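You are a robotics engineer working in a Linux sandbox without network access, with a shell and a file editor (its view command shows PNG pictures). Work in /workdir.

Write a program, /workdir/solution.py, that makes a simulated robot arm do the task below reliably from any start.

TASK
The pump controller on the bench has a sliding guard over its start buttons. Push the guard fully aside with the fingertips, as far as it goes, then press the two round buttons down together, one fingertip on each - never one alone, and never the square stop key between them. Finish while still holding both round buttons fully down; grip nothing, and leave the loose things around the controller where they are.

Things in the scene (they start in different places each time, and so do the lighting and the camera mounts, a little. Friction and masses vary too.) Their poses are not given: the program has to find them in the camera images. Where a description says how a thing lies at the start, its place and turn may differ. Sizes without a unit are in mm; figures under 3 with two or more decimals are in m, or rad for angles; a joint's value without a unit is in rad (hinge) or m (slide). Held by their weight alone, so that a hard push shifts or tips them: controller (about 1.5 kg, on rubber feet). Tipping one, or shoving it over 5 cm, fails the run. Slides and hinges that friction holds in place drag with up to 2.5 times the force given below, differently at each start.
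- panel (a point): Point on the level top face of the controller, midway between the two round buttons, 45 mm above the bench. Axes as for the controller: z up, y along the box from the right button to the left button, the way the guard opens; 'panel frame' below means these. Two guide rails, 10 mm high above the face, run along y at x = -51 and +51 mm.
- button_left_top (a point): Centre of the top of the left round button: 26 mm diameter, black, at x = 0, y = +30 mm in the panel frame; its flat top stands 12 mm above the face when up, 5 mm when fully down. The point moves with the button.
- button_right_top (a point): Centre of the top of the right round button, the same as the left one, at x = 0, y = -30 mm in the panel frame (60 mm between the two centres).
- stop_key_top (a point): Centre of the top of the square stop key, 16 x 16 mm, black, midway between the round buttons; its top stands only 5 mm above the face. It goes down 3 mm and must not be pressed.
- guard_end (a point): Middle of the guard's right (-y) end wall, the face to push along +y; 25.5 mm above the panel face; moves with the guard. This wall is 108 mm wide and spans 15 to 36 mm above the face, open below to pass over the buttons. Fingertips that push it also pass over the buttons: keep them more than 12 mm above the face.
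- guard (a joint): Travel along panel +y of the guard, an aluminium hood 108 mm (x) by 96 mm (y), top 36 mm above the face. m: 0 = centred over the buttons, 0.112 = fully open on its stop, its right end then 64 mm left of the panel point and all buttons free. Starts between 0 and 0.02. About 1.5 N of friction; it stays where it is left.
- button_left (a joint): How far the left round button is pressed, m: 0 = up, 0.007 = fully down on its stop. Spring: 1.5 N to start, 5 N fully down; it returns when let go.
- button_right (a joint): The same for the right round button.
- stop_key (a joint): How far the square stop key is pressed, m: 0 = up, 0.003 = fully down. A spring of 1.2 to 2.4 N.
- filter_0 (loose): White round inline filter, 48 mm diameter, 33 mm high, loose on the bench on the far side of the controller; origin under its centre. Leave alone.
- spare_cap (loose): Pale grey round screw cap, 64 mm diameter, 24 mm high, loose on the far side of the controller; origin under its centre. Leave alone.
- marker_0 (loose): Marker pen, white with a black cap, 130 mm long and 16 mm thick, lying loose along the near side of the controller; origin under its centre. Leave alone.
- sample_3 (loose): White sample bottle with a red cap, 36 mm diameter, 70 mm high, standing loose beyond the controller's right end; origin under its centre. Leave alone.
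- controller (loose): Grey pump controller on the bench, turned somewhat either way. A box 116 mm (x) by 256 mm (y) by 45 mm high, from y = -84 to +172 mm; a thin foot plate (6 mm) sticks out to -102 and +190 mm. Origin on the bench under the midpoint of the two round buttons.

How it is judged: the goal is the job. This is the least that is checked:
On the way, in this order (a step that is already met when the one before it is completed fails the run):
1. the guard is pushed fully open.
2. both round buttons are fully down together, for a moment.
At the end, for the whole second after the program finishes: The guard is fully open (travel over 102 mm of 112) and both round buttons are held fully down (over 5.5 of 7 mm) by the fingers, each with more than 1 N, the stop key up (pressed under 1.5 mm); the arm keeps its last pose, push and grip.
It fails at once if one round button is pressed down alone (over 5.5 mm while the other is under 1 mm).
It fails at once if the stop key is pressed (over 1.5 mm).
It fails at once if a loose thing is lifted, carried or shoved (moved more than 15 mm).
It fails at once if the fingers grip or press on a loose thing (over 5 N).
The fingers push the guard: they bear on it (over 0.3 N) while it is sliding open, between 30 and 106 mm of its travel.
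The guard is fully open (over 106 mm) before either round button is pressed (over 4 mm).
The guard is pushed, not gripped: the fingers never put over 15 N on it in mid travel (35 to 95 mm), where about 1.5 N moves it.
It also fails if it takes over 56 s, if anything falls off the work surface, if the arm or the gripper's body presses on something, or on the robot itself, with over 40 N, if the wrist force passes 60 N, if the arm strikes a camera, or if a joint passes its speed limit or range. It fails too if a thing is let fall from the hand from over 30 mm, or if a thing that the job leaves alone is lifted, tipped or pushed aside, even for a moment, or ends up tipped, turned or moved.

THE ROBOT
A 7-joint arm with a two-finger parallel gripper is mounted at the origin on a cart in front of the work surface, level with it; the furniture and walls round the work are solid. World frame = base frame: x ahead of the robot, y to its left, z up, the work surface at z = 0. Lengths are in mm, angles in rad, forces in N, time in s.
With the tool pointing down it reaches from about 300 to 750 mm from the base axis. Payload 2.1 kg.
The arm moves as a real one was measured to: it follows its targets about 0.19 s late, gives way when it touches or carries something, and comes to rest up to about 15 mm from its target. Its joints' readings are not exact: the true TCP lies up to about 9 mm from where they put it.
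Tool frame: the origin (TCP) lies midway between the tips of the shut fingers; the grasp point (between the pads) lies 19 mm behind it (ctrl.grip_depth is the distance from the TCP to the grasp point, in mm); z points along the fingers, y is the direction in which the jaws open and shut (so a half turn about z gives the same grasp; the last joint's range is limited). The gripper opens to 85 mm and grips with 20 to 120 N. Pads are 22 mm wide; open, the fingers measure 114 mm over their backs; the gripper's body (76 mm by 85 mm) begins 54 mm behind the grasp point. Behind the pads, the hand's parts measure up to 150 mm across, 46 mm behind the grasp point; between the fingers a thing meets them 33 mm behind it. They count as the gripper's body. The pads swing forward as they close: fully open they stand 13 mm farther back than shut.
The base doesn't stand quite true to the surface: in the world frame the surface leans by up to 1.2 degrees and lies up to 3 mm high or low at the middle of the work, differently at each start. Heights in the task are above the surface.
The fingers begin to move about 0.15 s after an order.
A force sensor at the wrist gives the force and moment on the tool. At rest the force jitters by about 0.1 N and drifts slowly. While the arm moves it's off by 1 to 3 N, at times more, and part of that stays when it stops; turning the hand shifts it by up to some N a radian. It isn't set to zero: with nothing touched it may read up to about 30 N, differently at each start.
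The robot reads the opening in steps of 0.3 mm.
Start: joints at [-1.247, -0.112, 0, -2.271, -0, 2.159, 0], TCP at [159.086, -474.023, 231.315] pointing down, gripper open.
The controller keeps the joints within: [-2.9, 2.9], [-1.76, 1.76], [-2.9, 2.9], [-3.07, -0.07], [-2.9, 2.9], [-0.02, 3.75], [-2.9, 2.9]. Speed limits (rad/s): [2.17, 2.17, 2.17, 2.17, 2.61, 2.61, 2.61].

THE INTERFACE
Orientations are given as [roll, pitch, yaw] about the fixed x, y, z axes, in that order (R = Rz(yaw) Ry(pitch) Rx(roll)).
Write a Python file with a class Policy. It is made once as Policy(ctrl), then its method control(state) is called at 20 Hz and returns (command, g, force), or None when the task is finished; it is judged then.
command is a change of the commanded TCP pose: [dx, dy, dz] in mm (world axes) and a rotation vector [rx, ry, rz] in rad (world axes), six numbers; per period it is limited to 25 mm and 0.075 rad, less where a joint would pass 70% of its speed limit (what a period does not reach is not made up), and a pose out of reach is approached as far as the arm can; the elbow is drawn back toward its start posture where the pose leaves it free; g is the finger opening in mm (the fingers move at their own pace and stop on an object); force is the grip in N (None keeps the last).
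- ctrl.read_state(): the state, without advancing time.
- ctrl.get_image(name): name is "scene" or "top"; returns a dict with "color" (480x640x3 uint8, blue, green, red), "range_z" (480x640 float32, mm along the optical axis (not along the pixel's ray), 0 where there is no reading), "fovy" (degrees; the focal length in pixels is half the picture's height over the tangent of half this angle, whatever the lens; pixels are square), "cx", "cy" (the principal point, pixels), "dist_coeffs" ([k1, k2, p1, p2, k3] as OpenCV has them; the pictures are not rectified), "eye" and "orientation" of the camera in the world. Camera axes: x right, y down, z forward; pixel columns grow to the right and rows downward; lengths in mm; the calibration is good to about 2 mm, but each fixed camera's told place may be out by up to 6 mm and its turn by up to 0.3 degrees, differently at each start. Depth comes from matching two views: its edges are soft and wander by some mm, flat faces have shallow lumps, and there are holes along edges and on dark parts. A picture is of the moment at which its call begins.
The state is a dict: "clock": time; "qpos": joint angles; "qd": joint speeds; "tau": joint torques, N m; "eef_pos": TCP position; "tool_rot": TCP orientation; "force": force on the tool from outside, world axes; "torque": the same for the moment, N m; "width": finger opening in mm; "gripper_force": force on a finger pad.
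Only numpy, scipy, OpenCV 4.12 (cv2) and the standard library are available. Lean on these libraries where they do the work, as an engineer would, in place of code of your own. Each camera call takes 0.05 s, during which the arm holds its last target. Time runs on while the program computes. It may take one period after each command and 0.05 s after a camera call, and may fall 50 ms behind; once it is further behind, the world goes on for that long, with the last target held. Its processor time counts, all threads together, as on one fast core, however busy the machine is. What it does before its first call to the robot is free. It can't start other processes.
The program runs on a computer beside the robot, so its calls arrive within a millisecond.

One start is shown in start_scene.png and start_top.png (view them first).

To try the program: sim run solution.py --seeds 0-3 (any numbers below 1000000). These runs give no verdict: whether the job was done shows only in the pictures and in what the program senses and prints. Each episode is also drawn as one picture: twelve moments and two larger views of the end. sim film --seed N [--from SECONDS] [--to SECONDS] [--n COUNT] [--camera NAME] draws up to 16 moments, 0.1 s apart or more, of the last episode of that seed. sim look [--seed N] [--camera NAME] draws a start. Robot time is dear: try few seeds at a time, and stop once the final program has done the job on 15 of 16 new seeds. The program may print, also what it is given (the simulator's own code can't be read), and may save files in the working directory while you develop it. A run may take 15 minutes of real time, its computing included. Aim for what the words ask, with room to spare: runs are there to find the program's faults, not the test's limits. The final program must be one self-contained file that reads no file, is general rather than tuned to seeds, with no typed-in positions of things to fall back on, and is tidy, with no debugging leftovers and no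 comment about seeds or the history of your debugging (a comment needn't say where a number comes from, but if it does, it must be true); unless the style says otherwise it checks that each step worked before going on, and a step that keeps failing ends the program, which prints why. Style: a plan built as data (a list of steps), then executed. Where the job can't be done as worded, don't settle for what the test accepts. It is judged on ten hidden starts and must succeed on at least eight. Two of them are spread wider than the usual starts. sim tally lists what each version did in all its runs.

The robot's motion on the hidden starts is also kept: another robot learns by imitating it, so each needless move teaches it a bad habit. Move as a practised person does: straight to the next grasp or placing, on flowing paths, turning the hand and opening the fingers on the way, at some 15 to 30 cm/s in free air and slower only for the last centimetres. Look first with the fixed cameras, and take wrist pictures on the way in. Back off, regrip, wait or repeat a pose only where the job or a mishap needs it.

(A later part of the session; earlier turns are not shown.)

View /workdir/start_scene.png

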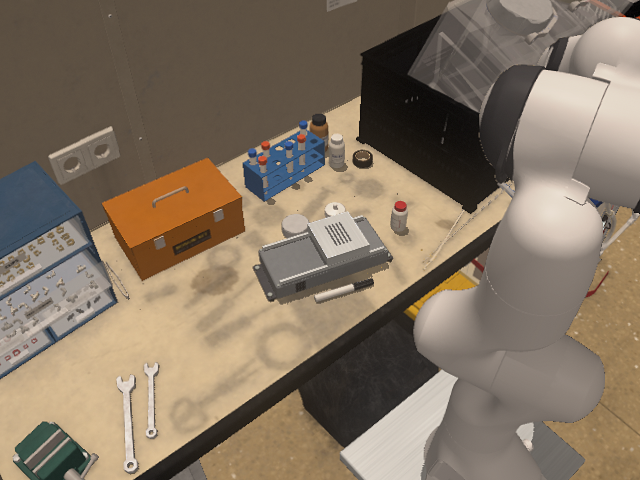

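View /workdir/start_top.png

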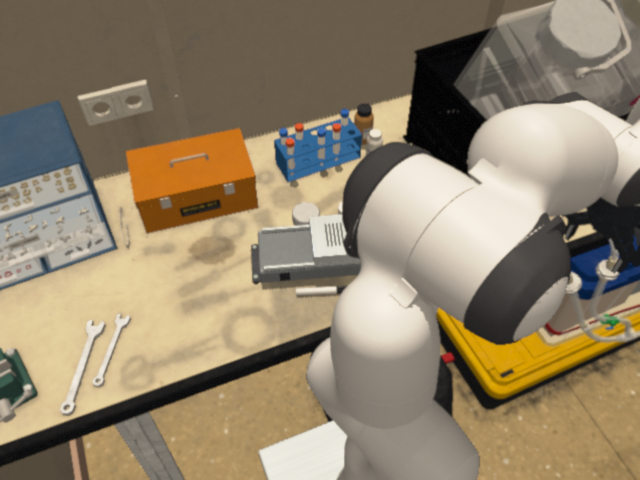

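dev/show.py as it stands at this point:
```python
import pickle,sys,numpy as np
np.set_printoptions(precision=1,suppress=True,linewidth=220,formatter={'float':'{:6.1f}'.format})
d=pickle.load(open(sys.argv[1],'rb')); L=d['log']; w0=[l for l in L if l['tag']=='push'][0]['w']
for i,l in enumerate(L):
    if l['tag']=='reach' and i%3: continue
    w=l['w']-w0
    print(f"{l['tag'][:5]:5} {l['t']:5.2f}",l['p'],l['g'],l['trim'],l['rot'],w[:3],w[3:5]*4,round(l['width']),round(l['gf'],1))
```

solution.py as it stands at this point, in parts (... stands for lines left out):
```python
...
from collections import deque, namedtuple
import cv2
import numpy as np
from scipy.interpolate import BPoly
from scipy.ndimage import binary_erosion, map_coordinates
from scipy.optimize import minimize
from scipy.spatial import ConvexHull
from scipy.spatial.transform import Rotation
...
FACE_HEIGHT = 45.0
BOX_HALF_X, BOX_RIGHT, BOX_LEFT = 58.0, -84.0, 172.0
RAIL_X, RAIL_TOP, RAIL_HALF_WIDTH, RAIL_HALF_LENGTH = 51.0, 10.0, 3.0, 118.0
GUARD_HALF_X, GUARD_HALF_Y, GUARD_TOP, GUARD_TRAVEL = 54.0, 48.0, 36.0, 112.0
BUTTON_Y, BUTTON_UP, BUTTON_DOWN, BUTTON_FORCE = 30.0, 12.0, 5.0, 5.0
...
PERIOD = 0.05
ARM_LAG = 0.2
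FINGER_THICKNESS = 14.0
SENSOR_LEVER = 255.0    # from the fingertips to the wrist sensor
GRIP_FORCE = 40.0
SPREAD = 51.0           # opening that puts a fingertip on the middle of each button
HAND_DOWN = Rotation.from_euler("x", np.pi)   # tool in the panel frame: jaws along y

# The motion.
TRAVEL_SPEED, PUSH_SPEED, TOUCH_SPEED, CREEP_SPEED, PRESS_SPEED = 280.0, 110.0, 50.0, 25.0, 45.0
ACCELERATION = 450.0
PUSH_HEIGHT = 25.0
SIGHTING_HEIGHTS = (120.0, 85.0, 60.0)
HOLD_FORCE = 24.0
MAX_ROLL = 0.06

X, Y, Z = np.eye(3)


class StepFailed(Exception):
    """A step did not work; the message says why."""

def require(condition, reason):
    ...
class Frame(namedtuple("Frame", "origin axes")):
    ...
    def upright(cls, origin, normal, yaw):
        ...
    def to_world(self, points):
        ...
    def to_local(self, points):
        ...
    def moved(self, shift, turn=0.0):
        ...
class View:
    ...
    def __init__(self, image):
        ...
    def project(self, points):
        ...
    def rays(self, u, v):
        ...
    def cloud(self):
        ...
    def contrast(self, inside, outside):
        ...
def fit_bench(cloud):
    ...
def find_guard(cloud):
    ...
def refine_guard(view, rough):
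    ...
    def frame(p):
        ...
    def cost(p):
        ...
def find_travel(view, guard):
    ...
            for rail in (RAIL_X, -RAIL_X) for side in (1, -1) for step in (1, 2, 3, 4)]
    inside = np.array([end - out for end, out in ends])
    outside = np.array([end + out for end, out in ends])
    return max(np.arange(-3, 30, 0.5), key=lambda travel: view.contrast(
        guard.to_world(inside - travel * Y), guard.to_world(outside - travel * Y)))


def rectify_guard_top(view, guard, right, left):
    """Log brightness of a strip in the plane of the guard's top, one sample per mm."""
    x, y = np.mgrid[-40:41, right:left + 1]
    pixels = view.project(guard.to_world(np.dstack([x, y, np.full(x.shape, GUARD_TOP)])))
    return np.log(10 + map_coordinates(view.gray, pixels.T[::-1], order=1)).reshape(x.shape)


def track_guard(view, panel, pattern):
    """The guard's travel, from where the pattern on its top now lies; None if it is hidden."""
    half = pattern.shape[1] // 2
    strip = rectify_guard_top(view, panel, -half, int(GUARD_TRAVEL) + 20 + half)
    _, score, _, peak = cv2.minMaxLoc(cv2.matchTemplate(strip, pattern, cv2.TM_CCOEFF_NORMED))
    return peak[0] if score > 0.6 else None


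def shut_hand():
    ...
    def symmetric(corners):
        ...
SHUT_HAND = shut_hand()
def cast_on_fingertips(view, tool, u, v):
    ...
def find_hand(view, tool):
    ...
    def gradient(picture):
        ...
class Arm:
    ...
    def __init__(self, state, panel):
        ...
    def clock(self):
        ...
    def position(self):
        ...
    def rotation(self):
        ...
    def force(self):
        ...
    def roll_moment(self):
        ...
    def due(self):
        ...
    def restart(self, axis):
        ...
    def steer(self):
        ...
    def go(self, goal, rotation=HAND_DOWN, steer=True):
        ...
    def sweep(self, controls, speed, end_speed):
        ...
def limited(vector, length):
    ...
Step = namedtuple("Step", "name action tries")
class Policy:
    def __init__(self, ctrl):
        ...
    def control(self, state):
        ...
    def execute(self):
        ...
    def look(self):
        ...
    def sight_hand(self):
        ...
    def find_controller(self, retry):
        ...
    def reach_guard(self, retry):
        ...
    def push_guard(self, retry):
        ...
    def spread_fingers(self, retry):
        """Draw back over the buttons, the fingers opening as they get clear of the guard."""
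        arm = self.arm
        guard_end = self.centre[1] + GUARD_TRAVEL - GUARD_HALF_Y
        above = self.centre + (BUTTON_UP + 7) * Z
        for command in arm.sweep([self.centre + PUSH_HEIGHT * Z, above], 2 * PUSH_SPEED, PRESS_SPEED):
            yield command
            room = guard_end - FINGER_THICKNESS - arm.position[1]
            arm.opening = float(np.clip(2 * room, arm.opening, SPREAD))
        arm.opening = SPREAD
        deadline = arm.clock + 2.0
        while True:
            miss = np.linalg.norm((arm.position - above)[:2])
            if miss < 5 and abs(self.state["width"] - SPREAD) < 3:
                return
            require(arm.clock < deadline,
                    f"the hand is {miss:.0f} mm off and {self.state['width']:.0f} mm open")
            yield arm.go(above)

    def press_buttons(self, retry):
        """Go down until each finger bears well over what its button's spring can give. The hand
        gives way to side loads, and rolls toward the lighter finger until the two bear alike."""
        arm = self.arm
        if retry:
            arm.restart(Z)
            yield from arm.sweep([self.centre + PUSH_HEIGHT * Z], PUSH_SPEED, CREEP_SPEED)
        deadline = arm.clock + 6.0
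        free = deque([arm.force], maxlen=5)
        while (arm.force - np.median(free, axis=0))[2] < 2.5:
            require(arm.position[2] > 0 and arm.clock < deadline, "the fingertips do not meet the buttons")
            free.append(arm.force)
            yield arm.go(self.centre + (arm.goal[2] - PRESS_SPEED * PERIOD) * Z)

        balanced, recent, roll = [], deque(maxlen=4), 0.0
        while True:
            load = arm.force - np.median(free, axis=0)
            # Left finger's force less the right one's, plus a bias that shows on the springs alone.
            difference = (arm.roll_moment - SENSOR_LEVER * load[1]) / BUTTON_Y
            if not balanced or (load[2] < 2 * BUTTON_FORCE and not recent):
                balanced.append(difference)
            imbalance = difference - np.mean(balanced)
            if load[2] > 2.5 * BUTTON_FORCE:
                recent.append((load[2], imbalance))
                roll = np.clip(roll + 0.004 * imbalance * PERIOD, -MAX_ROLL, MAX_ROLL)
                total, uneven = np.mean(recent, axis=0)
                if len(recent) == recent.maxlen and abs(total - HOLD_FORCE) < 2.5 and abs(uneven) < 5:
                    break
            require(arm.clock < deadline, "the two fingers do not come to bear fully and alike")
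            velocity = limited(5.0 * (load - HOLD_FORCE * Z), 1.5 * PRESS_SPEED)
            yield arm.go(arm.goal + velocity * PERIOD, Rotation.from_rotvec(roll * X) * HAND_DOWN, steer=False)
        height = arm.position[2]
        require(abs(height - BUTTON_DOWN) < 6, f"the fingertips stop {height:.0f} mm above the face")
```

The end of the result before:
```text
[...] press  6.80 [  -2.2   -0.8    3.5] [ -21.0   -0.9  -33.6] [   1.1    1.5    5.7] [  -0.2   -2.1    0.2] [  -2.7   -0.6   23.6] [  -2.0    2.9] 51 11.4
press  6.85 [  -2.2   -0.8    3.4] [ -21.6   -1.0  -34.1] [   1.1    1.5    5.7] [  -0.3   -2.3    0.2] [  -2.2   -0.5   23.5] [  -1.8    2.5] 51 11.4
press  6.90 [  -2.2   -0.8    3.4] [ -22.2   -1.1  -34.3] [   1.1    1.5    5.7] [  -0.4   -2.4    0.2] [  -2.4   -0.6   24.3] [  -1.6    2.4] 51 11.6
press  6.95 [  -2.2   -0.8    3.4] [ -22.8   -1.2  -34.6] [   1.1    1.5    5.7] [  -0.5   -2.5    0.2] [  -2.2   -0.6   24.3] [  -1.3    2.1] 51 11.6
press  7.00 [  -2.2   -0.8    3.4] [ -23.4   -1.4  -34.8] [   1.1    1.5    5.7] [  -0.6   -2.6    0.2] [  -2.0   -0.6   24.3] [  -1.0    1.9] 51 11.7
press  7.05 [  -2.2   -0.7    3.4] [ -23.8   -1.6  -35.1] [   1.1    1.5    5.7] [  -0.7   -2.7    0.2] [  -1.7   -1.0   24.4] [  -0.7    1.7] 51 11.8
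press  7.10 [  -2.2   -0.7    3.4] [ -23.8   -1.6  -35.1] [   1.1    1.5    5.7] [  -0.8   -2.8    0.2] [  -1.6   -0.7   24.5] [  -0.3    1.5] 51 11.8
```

```bash
cd /workdir; python3 dev/show.py dev/run_491_5.pkl | awk '$2>2.5' | awk 'NR%2==0'; python3 dev/show.py dev/run_508_-41.pkl | grep press | awk 'NR%2==0'
cat > dev/t8.py <<'E'
import pickle,sys,glob; sys.path.insert(0,'.')
from solution import *
rows=[]
for f in sorted(glob.glob('dev/run_*'))[:8]:
    d=pickle.load(open(f,'rb')); P=Frame(*d['panel'])
    a=rectify_guard_top(View(d['ims'][0][2]),P,-30,162); b=rectify_guard_top(View([i for i in d['ims'] if i[0]=='push'][0][2]),P,-30,162)
    im=d['ims'][-1][2]; uv=View(im).project(P.to_world([0,30,20]))[0].astype(int)
    c=cv2.resize(im['color'][uv[1]-40:uv[1]+41,uv[0]-60:uv[0]+60],None,fx=4,fy=4,interpolation=cv2.INTER_CUBIC); c=(255*(c/255)**.6).astype(np.uint8)
    ab=cv2.resize(np.clip((np.hstack([a,b])-3)*95,0,255).astype(np.uint8),None,fx=4,fy=4)
    rows.append(np.hstack([np.dstack([ab]*3),c]))
cv2.imwrite('dev/a.png',np.vstack(rows))
E
python3 dev/t8.py
```

View /workdir/dev/a.png

```text
reach  2.70 [  -1.3  -79.4   55.4] [   0.0  -66.3   28.0] [   3.2    1.1    2.4] [   0.1   -0.3    0.3] [   0.6   -0.1    0.6] [   0.1   -0.4] 0 0.0
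push   3.00 [  -3.9  -68.9   29.7] [   0.0  -58.5   25.0] [   5.3   -0.0    0.2] [   0.2    0.4    0.1] [   0.0    0.0    0.0] [   0.0    0.0] 0 0.0
push   3.10 [  -2.6  -67.0   26.0] [   0.0  -53.5   25.0] [   6.1   -0.0   -0.3] [   0.2    0.4    0.1] [  -0.1   -0.0   -0.4] [  -0.1    0.0] 0 0.0
push   3.20 [  -0.3  -64.6   24.5] [   0.0  -48.5   25.0] [   6.4   -0.0   -0.2] [   0.1    0.4   -0.0] [   0.1   -0.6    0.1] [  -0.1   -0.2] 0 0.0
push   3.30 [   1.1  -60.2   24.4] [   0.0  -42.4   25.0] [   6.1   -0.0   -0.0] [   0.1    0.2   -0.1] [   0.6   -0.5    0.2] [  -0.1   -0.2] 0 0.0
push   3.40 [   1.3  -54.5   25.2] [   0.0  -32.1   25.0] [   5.8   -0.0   -0.0] [   0.2    0.0   -0.1] [   0.9   -2.0   -1.9] [  -2.8   -1.1] 0 1.3
push   3.50 [   1.2  -51.3   25.4] [   0.0  -21.1   25.0] [   5.6   -0.0   -0.1] [   0.0   -0.1   -0.1] [   1.5   -3.8   -0.7] [  -3.5   -1.6] 0 1.5
push   3.60 [   1.2  -46.1   25.4] [   0.0  -10.1   25.0] [   5.3   -0.0   -0.2] [  -0.1   -0.3   -0.2] [   1.2   -4.0   -0.3] [  -3.8   -1.2] 0 1.6
push   3.70 [   1.3  -37.0   25.4] [   0.0    0.9   25.0] [   5.1   -0.0   -0.2] [  -0.1   -0.5   -0.2] [   1.4   -4.1   -0.5] [  -3.8   -1.4] 0 1.7
push   3.80 [   1.3  -25.6   25.3] [   0.0   11.9   25.0] [   4.8   -0.0   -0.3] [   0.1   -0.7   -0.1] [   0.7   -3.2    0.5] [  -3.8   -1.1] 0 1.7
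push   3.90 [   1.4  -13.4   25.2] [   0.0   22.9   25.0] [   4.6   -0.0   -0.3] [   0.3   -0.9   -0.1] [   0.7   -3.3    0.4] [  -3.7   -1.2] 0 1.7
push   4.00 [   1.4   -1.9   25.1] [   0.0   33.9   25.0] [   4.3   -0.0   -0.4] [   0.5   -0.9   -0.0] [   1.4   -2.6   -0.4] [  -3.6   -1.5] 0 1.7
push   4.10 [   1.5    9.0   25.1] [   0.0   44.9   25.0] [   4.0   -0.0   -0.4] [   0.5   -0.7   -0.0] [   1.8   -3.6   -0.5] [  -3.7   -1.5] 0 1.7
push   4.20 [   1.4   19.7   25.1] [   0.0   52.6   25.0] [   3.7   -0.0   -0.4] [   0.4   -0.5   -0.0] [   0.8   -3.4   -0.1] [  -3.8   -1.7] 0 1.7
push   4.30 [   1.5   30.3   25.1] [   0.0   57.3   25.0] [   3.3   -0.0   -0.4] [   0.3   -0.4   -0.0] [   1.9   -2.8   -0.3] [  -3.5   -1.8] 0 1.7
push   4.40 [   1.5   39.8   25.0] [   0.0   60.0   25.0] [   2.9   -0.0   -0.4] [   0.3   -0.2    0.0] [   1.4   -2.8    0.2] [  -3.3   -1.7] 0 1.6
push   4.50 [   1.5   46.6   25.0] [   0.0   62.5   25.0] [   2.5   -0.0   -0.4] [   0.3   -0.1    0.0] [   0.2   -2.4    1.2] [  -3.0   -1.4] 0 1.6
push   4.60 [   1.5   50.8   25.0] [   0.0   49.8   25.0] [   2.1   -0.2   -0.4] [   0.2   -0.0    0.1] [   1.5   -3.6    1.9] [  -4.4   -1.6] 0 2.8
sprea  4.75 [   1.7   50.3   24.9] [   0.0   44.7   25.0] [   1.6   -0.3   -0.4] [  -0.2    0.1    0.0] [   0.0    0.2   -0.0] [   0.0   -0.0] 0 0.0
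sprea  4.85 [   2.1   49.2   24.6] [   0.0   35.7   24.9] [   1.1   -0.3   -0.3] [  -0.3    0.1   -0.1] [   0.1    0.6    0.1] [   0.2   -0.1] 0 0.0
sprea  4.95 [   2.4   46.2   23.4] [   0.0   24.6   24.4] [   0.6   -0.3   -0.1] [  -0.5    0.2   -0.3] [  -0.1    0.5    0.2] [   0.4   -0.1] 1 0.0
sprea  5.05 [   2.3   39.5   20.7] [   0.0   15.6   23.8] [   0.1   -0.3    0.7] [  -0.9    0.4   -0.4] [  -0.5    0.3   -0.2] [   0.5   -0.1] 3 0.0
sprea  5.15 [   2.0   29.4   18.6] [   0.0    8.4   22.8] [  -0.4   -0.5    2.0] [  -1.3    0.7   -0.4] [   0.0   -0.4   -0.5] [   0.2   -0.2] 9 0.0
sprea  5.25 [   1.8   19.6   18.7] [   0.0    2.8   21.2] [  -0.8   -0.7    3.5] [  -1.4    0.9   -0.4] [   0.2    0.3   -0.3] [   0.1   -0.2] 21 0.0
sprea  5.35 [   1.6   11.6   20.5] [   0.0    0.8   19.0] [  -1.3   -1.1    4.5] [  -1.2    0.8   -0.3] [  -0.3   -0.1    0.1] [   0.1   -0.2] 35 0.0
press  5.45 [   1.1    5.2   22.1] [   0.0    0.8   16.8] [  -1.6   -1.5    4.9] [  -0.9    0.5   -0.2] [  -0.1   -0.4    0.3] [   0.0   -0.2] 50 0.0
press  5.55 [   0.2    0.8   21.8] [   0.0    0.8   12.2] [  -1.7   -1.8    4.9] [  -0.5    0.2   -0.1] [  -0.4   -0.5    0.5] [  -0.1   -0.1] 51 0.0
press  5.65 [  -0.8   -1.5   19.7] [   0.0    0.8    7.8] [  -1.6   -1.3    4.9] [  -0.2   -0.0   -0.0] [  -0.1    0.3   -0.3] [   0.1   -0.2] 51 0.0
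press  5.75 [  -1.8   -3.0   17.3] [   0.0    0.8    3.2] [  -1.1   -0.3    4.9] [  -0.0   -0.2    0.0] [   0.1   -0.4    0.2] [  -0.1    0.0] 51 0.0
press  5.85 [  -2.2   -3.2   15.2] [   0.0    0.8   -1.2] [  -0.6    0.8    4.9] [   0.1   -0.3    0.0] [  -0.2   -0.5    0.5] [  -0.1   -0.0] 51 0.0
press  5.95 [  -2.0   -2.7   12.4] [  -0.1    0.6   -6.9] [  -0.3    1.3    4.9] [   0.2   -0.4    0.0] [  -1.0   -1.3    3.5] [  -1.5    0.7] 51 1.9
press  6.05 [  -2.0   -2.7   10.3] [  -0.7    0.1  -13.6] [  -0.3    1.3    4.9] [   0.2   -0.4    0.0] [  -2.0   -1.5    6.1] [  -1.7    1.6] 51 2.8
press  6.15 [  -2.0   -2.7    8.5] [  -1.6   -0.5  -20.2] [  -0.3    1.3    4.9] [   0.2   -0.4    0.1] [  -2.5   -1.9    7.8] [  -2.5    2.4] 51 3.7
press  6.25 [  -2.0   -2.7    6.0] [  -3.6   -2.0  -23.5] [  -0.3    1.3    4.9] [   0.2   -0.4    0.1] [  -6.0   -4.4   24.7] [  -6.8    7.4] 51 13.3
press  6.35 [  -2.0   -2.7    6.0] [  -6.2   -4.2  -25.9] [  -0.3    1.3    4.9] [   0.2   -0.5    0.1] [  -5.6   -4.2   20.7] [  -6.0    6.6] 51 10.2
press  6.45 [  -2.1   -2.7    5.9] [  -8.9   -6.1  -26.9] [  -0.3    1.3    4.9] [   0.1   -0.5    0.1] [  -5.5   -4.1   23.1] [  -6.0    6.6] 51 11.5
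press  6.55 [  -2.2   -2.8    5.8] [ -11.3   -8.0  -27.5] [  -0.3    1.3    4.9] [   0.1   -0.7    0.2] [  -4.7   -3.6   23.4] [  -5.5    5.6] 51 11.7
press  6.65 [  -2.3   -2.8    5.9] [ -13.3   -9.5  -28.2] [  -0.3    1.3    4.9] [   0.2   -0.9    0.2] [  -4.0   -2.9   23.0] [  -4.6    4.5] 51 11.6
press  6.75 [  -2.4   -2.8    5.9] [ -14.8  -10.5  -28.9] [  -0.3    1.3    4.9] [   0.3   -1.1    0.3] [  -2.9   -1.9   22.9] [  -3.9    3.5] 51 11.5
press  6.85 [  -2.4   -2.7    5.9] [ -15.8  -11.3  -29.7] [  -0.3    1.3    4.9] [   0.3   -1.3    0.3] [  -2.0   -1.8   23.1] [  -3.6    2.6] 51 11.5
press  6.95 [  -2.5   -2.7    5.9] [ -16.7  -12.0  -30.3] [  -0.3    1.3    4.9] [   0.3   -1.4    0.2] [  -1.6   -1.7   23.1] [  -3.6    1.9] 51 11.5
press  7.05 [  -2.5   -2.8    5.9] [ -17.3  -12.8  -30.9] [  -0.3    1.3    4.9] [   0.3   -1.5    0.2] [  -1.2   -1.8   23.4] [  -3.5    1.5] 51 11.6
press  7.15 [  -2.5   -2.8    5.8] [ -17.8  -13.5  -31.3] [  -0.3    1.3    4.9] [   0.2   -1.6    0.2] [  -1.0   -1.4   23.6] [  -3.2    1.1] 51 11.6
press  7.25 [  -2.5   -2.8    5.8] [ -18.2  -14.1  -31.9] [  -0.3    1.3    4.9] [   0.1   -1.7    0.2] [  -0.9   -1.3   23.1] [  -2.8    0.7] 51 11.4
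press  7.35 [  -2.5   -2.8    5.7] [ -18.5  -14.5  -32.7] [  -0.3    1.3    4.9] [  -0.1   -1.8    0.2] [  -0.8   -0.9   22.6] [  -2.4    0.3] 51 11.2
press  7.45 [  -2.6   -2.8    5.7] [ -18.9  -14.9  -33.1] [  -0.3    1.3    4.9] [  -0.2   -1.9    0.2] [  -0.9   -1.1   23.7] [  -2.0    0.6] 51 11.8
press  7.55 [  -2.6   -2.8    5.7] [ -19.1  -15.1  -33.2] [  -0.3    1.3    4.9] [  -0.3   -1.9    0.2] [  -1.1   -1.3   24.5] [  -1.8    0.8] 51 12.2
press  5.40 [  -1.7    1.2   22.9] [   0.0   -1.6   14.5] [   1.6    0.1    2.0] [  -0.4   -0.5   -0.3] [   0.4   -0.3    0.4] [   0.1   -0.1] 51 0.0
press  5.50 [  -1.4   -0.7   19.3] [   0.0   -1.6   10.0] [   2.0   -0.3    2.0] [  -0.2   -0.3   -0.1] [   0.3    0.2    0.3] [   0.3   -0.0] 51 0.0
press  5.60 [  -1.0   -2.3   16.7] [   0.0   -1.6    5.5] [   2.3   -0.2    2.0] [  -0.0   -0.2    0.0] [   0.4    0.8    0.4] [   0.2   -0.1] 51 0.0
press  5.70 [  -1.2   -2.9   13.6] [   0.0   -1.6    1.0] [   2.6    0.1    2.0] [   0.1    0.1    0.1] [   0.3    0.1    0.5] [   0.2   -0.1] 51 0.0
press  5.80 [  -1.7   -2.7   10.2] [  -0.1   -1.7   -4.6] [   2.8    0.3    2.0] [   0.3    0.3    0.1] [  -0.1   -0.3    3.7] [  -0.3    0.8] 51 1.8
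press  5.90 [  -1.7   -2.7    8.6] [  -0.6   -1.7  -11.3] [   2.8    0.3    2.0] [   0.4    0.5    0.1] [  -1.1    0.6    5.6] [   0.3    1.5] 51 2.6
press  6.00 [  -1.8   -2.7    7.4] [  -1.3   -1.7  -18.1] [   2.8    0.3    2.0] [   0.4    0.6    0.1] [  -1.2    0.0    7.2] [  -0.1    1.0] 51 3.1
press  6.10 [  -1.8   -2.7    5.2] [  -1.9   -1.7  -24.8] [   2.8    0.3    2.0] [   0.4    0.6    0.1] [  -1.2    0.7    9.2] [   0.5    1.8] 51 4.3
press  6.20 [  -1.6   -2.7    4.2] [  -5.5   -0.1  -26.3] [   2.8    0.3    2.0] [   0.4    0.6    0.1] [  -6.8    3.1   18.7] [   1.8    8.0] 51 9.0
press  6.30 [  -1.8   -2.7    4.1] [  -8.6    1.5  -28.7] [   2.8    0.3    2.0] [   0.3    0.6    0.1] [  -5.3    3.3   19.9] [   2.3    6.3] 51 9.8
press  6.40 [  -1.8   -2.7    3.9] [ -12.0    3.1  -29.4] [   2.8    0.3    2.0] [   0.2    0.6    0.2] [  -6.2    3.7   24.1] [   2.2    7.2] 51 11.8
press  6.50 [  -1.8   -2.6    3.7] [ -14.9    4.5  -29.7] [   2.8    0.3    2.0] [   0.0    0.3    0.2] [  -4.8    2.7   24.0] [   1.6    6.0] 51 11.9
press  6.60 [  -1.9   -2.5    3.6] [ -17.0    5.6  -30.2] [   2.8    0.3    2.0] [  -0.2   -0.1    0.2] [  -3.2    2.2   23.3] [   0.8    4.5] 51 11.5
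press  6.70 [  -1.9   -2.4    3.5] [ -18.7    6.3  -30.7] [   2.8    0.3    2.0] [  -0.5   -0.5    0.3] [  -2.8    1.5   23.8] [   0.3    3.4] 51 11.6
press  6.80 [  -1.9   -2.4    3.5] [ -19.8    6.7  -31.5] [   2.8    0.3    2.0] [  -0.7   -0.8    0.3] [  -1.4    1.1   23.1] [   0.7    2.4] 51 11.5
```

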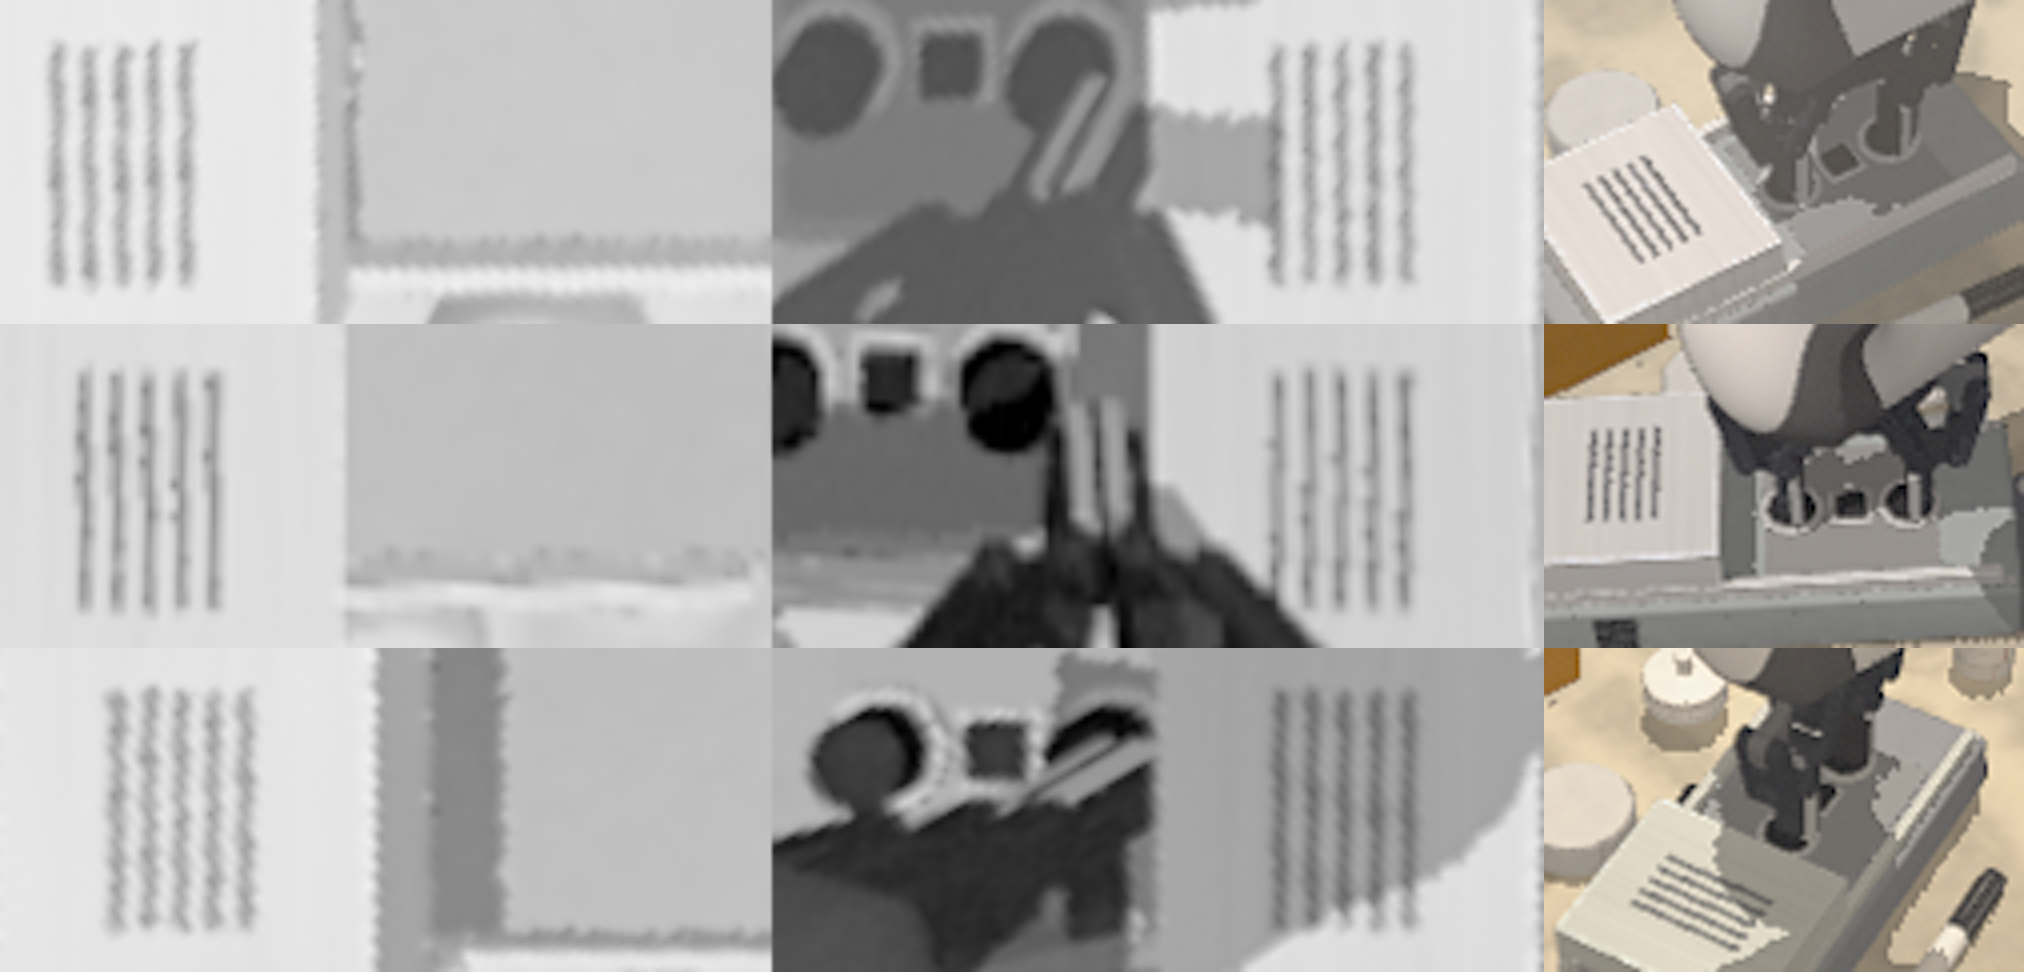

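```bash
cd /workdir; python3 - <<'E'
s=open('solution.py').read()
def rep(a,b):
    global s
    assert s.count(a)==1,a
    s=s.replace(a,b)
rep('''def rectify_guard_top(view, guard, right, left):
    """Log brightness of a strip in the plane of the guard's top, one sample per mm."""''','''def slot_map(view, guard, right, left):
    """Thin dark lines, like the guard's slots, on a strip at the height of its top; 1 mm a pixel."""''')
rep('''    return np.log(10 + map_coordinates(view.gray, pixels.T[::-1], order=1)).reshape(x.shape)
''','''    strip = np.log(10 + map_coordinates(view.gray, pixels.T[::-1], order=1)).reshape(x.shape)
    lines = cv2.morphologyEx(strip, cv2.MORPH_BLACKHAT, np.ones((1, 7)))
    return cv2.blur(np.minimum(lines, 0.4), (1, 7))
''')
s=s.replace("rectify_guard_top","slot_map").replace("where the pattern on its top now lies; None if it is hidden","where the slots in its top now lie; None if they are hidden")
rep("roll + 0.004 *","roll + 0.007 *")
rep('''            velocity = limited(5.0 * (load - HOLD_FORCE * Z), 1.5 * PRESS_SPEED)
''','''            side_load = load * (X + Y)
            excess = side_load - limited(side_load, SIDE_FORCE) + (load[2] - HOLD_FORCE) * Z
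            velocity = limited(5.0 * excess, 1.5 * PRESS_SPEED)
''')
rep("HOLD_FORCE = 24.0\n","HOLD_FORCE = 24.0\nSIDE_FORCE = 3.5        # side load on the buttons above which the hand gives way\n")
rep('''        for command in arm.sweep([self.centre + PUSH_HEIGHT * Z, above], 2 * PUSH_SPEED, PRESS_SPEED):
''','''        arc = [self.centre + [0, 20, PUSH_HEIGHT + 6], self.centre + [0, 0, PUSH_HEIGHT + 4], above]
        for command in arm.sweep(arc, TRAVEL_SPEED, PRESS_SPEED):
''')
open('solution.py','w').write(s)
E
sed -i 's/rectify_guard_top/slot_map/g' dev/wrap.py
cat > dev/sum.py <<'E'
import pickle,sys,glob,os; sys.path.insert(0,'.')
from solution import *
np.set_printoptions(precision=1,suppress=True,linewidth=250,floatmode='fixed')
pics=[]
for f in sorted(glob.glob('dev/run_*'),key=os.path.getmtime):
    d=pickle.load(open(f,'rb')); L=d['log']; P=Frame(*d['panel'])
    g=lambda tag,k:np.array([l[k] for l in L if l['tag']==tag])
    pat=slot_map(View(d['ims'][0][2]),P.moved(d['travel']*Y),-30,30)
    sc=[]
    for im in ([i for i in d['ims'] if i[0]=='push'][0],d['ims'][-1]):
        m=cv2.matchTemplate(slot_map(View(im[2]),P,-30,162),pat,cv2.TM_CCOEFF_NORMED); sc.append(f'{m.argmax()}({m.max():.2f})')
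    pp=g('push','p'); pw=g('push','w'); pg=g('push','gf'); load=(pw[0,3]-pw[:,3])/.255; sw=(pw[0,3]-g('spread','w')[:,3])/.255
    w=g('press','w'); gf=g('press','gf'); p=g('press','p'); free=w[gf==0][-5:].mean(0); ld=w-free
    k=np.argmax(gf>5.5); r=(ld[:,3]*1000-255*ld[:,1])/30; r0=r[(gf>1)&(np.arange(len(gf))<k)].mean()
    e=L[-1]; s=g('spread','p')
    print(f"{f[8:-4]:9} yaw{np.degrees(np.arctan2(P.axes[1,0],P.axes[0,0])):4.0f} n{len(d['sight'])} sd{np.ptp(d['sight'],axis=0).max():.1f} guard",*sc,f"zpush {pp[pg>0,2].min():.0f}-{pp[pg>0,2].max():.0f} zback {s[:,2].min():.0f} drag {np.median(load[pg>0]):.1f} stop {max(load[-5:].max(),sw.max()):.1f} cy {d['centre'][1]:.1f} end",e['p']-d['centre'],'rot',e['rot'],'F',ld[-1,:3],f"imb {r[k:k+4].mean()-r0:.0f}>{r[-3:].mean()-r0:.0f} tlev {(len(gf)-k)*.05:.2f} T {e['t']:.1f}")
    im=d['ims'][-1][2]; uv=View(im).project(P.to_world([0,20,20]))[0].astype(int)
    c=cv2.resize(im['color'][uv[1]-40:uv[1]+41,uv[0]-60:uv[0]+60],None,fx=4,fy=4,interpolation=cv2.INTER_CUBIC); pics.append((255*(c/255)**.6).astype(np.uint8))
while len(pics)%4: pics.append(pics[0]*0)
cv2.imwrite('dev/a.png',np.vstack([np.hstack(pics[i:i+4]) for i in range(0,len(pics),4)]))
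E
python3 dev/sum.py; mkdir -p dev/old; mv dev/run_* dev/old; cat solution.py dev/wrap.py > dev/logged.py; sim run dev/logged.py --seeds 3-8 | grep -v drawn; python3 dev/sum.py
```

View /workdir/dev/a.png

```text
470_-76   yaw -11 n3 sd3.6 guard 112(0.92) 112(0.94) zpush 22-25 zback 23 drag 2.4 stop 3.9 cy -0.3 end [-2.2 -0.4  3.4] rot [-0.8 -2.8  0.2] F [-1.8 -0.5 23.2] imb -11>-1 tlev 0.95 T 7.1
508_-41   yaw  21 n3 sd2.7 guard 113(0.96) 114(0.93) zpush 21-25 zback 25 drag 3.1 stop 7.3 cy -1.6 end [-1.9 -0.7  3.4] rot [-0.8 -1.0  0.3] F [-1.6  0.7 22.9] imb -8>-2 tlev 0.75 T 6.8
491_5     yaw -36 n3 sd3.1 guard 112(0.94) 112(0.96) zpush 25-25 zback 18 drag 3.6 stop 4.3 cy 0.8 end [-2.6 -3.6  5.7] rot [-0.3 -1.9  0.2] F [-1.0 -1.1 24.1] imb -12>-3 tlev 1.35 T 7.5
seed 3: ran (8.35 s)
  peaks (forces smoothed over 0.04 s; joint_speed as a share of its limit): {'wrist_N': 25.19, 'joint_speed': 0.24}
  printed:
    guard seen at 112 0.91
    The guard is open and both buttons are held down.
    485_2 yaw -9 t0 0.0 sight [ 3.3  1.4 -3.7] [-1.3  5.1  2.2] [-2.   5.7  3.4] centre [0.  3.3 0. ] end [-1.8  2.   8.2]
seed 4: ran (8.45 s)
  peaks (forces smoothed over 0.04 s; joint_speed as a share of its limit): {'wrist_N': 26.13, 'joint_speed': 0.31}
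  printed:
    guard seen at 112 0.97
    The guard is open and both buttons are held down.
    464_44 yaw -14 t0 9.0 sight [-5.4  6.1  4. ] [-3.4  2.9 -1.6] [-2.1  1.1 -4.2] centre [0.  2.1 0. ] end [-1.6  0.9  6.3]
seed 5: ran (8.65 s)
  peaks (forces smoothed over 0.04 s; joint_speed as a share of its limit): {'wrist_N': 27.4, 'joint_speed': 0.26}
  printed:
    guard seen at 113 0.96
    The guard is open and both buttons are held down.
    447_79 yaw -8 t0 12.5 sight [1.7 3.5 1.2] [ 1.7  2.9 -0. ] [-0.9  4.5  3.7] centre [0.  3.7 0. ] end [-1.3  4.3  5.2]
seed 6: ran (8.35 s)
  peaks (forces smoothed over 0.04 s; joint_speed as a share of its limit): {'wrist_N': 24.88, 'joint_speed': 0.23}
  printed:
    guard seen at 113 0.97
    The guard is open and both buttons are held down.
    504_-21 yaw -13 t0 13.5 sight [4.7 5.1 0.6] [ 4.6  4.6 -0.3] [3.5 5.1 1.7] centre [0.  1.8 0. ] end [-1.3  2.4  2.3]
seed 7: ran (8.25 s)
  peaks (forces smoothed over 0.04 s; joint_speed as a share of its limit): {'wrist_N': 25.71, 'joint_speed': 0.34}
  printed:
    guard seen at 112 0.88
    The guard is open and both buttons are held down.
    479_85 yaw -33 t0 5.0 sight [-9.7  5.7  0.6] [-9.3  4.2 -1. ] [-9.1  3.8 -1.6] centre [0.  2.6 0. ] end [-2.6 -0.2  6.6]
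seed 8: ran (8.0 s)
  peaks (forces smoothed over 0.04 s; joint_speed as a share of its limit): {'wrist_N': 26.05, 'joint_speed': 0.22}
  printed:
    guard seen at 113 0.92
    The guard is open and both buttons are held down.
    457_-37 yaw -11 t0 18.5 sight [4.1 0.6 2.7] [2.9 1.8 3.8] [2.1 2.6 5.2] centre [0.  1.5 0. ] end [-1.8  1.   6.3]
6 run
447_79    yaw  -8 n3 sd3.7 guard 113(0.96) 113(0.95) zpush 23-25 zback 25 drag 3.5 stop 5.1 cy 3.7 end [-1.3  0.6  5.2] rot [-0.1 -1.2  0.3] F [-5.0 -2.1 23.4] imb -8>-2 tlev 0.70 T 7.2
485_2     yaw  -9 n3 sd7.1 guard 112(0.91) 112(0.97) zpush 21-27 zback 24 drag 2.8 stop 5.1 cy 3.3 end [-1.8 -1.3  8.2] rot [-0.3 -0.8  0.2] F [-6.4 -1.9 23.3] imb -11>-1 tlev 0.50 T 7.0
464_44    yaw -14 n3 sd8.2 guard 112(0.97) 112(0.97) zpush 24-26 zback 22 drag 3.4 stop 5.6 cy 2.1 end [-1.6 -1.3  6.3] rot [-0.2 -1.1  0.3] F [-4.4 -2.4 23.2] imb -8>-2 tlev 0.70 T 7.0
504_-21   yaw -13 n3 sd2.0 guard 113(0.97) 113(0.99) zpush 22-26 zback 23 drag 2.4 stop 3.2 cy 1.8 end [-1.3  0.5  2.3] rot [-0.3 -1.2  0.3] F [-4.9 -1.3 23.3] imb -8>-3 tlev 0.70 T 7.0
479_85    yaw -33 n3 sd2.2 guard 112(0.88) 113(0.92) zpush 26-26 zback 20 drag 3.4 stop 6.0 cy 2.6 end [-2.6 -2.8  6.6] rot [-0.0 -0.7  0.4] F [-5.3 -4.7 23.2] imb -9>-4 tlev 0.45 T 6.8
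457_-37   yaw -11 n3 sd2.5 guard 113(0.92) 113(0.96) zpush 23-25 zback 23 drag 4.5 stop 5.3 cy 1.5 end [-1.8 -0.4  6.3] rot [-0.3 -0.5  0.3] F [-5.8 -1.5 23.2] imb -7>-1 tlev 0.55 T 6.6
```

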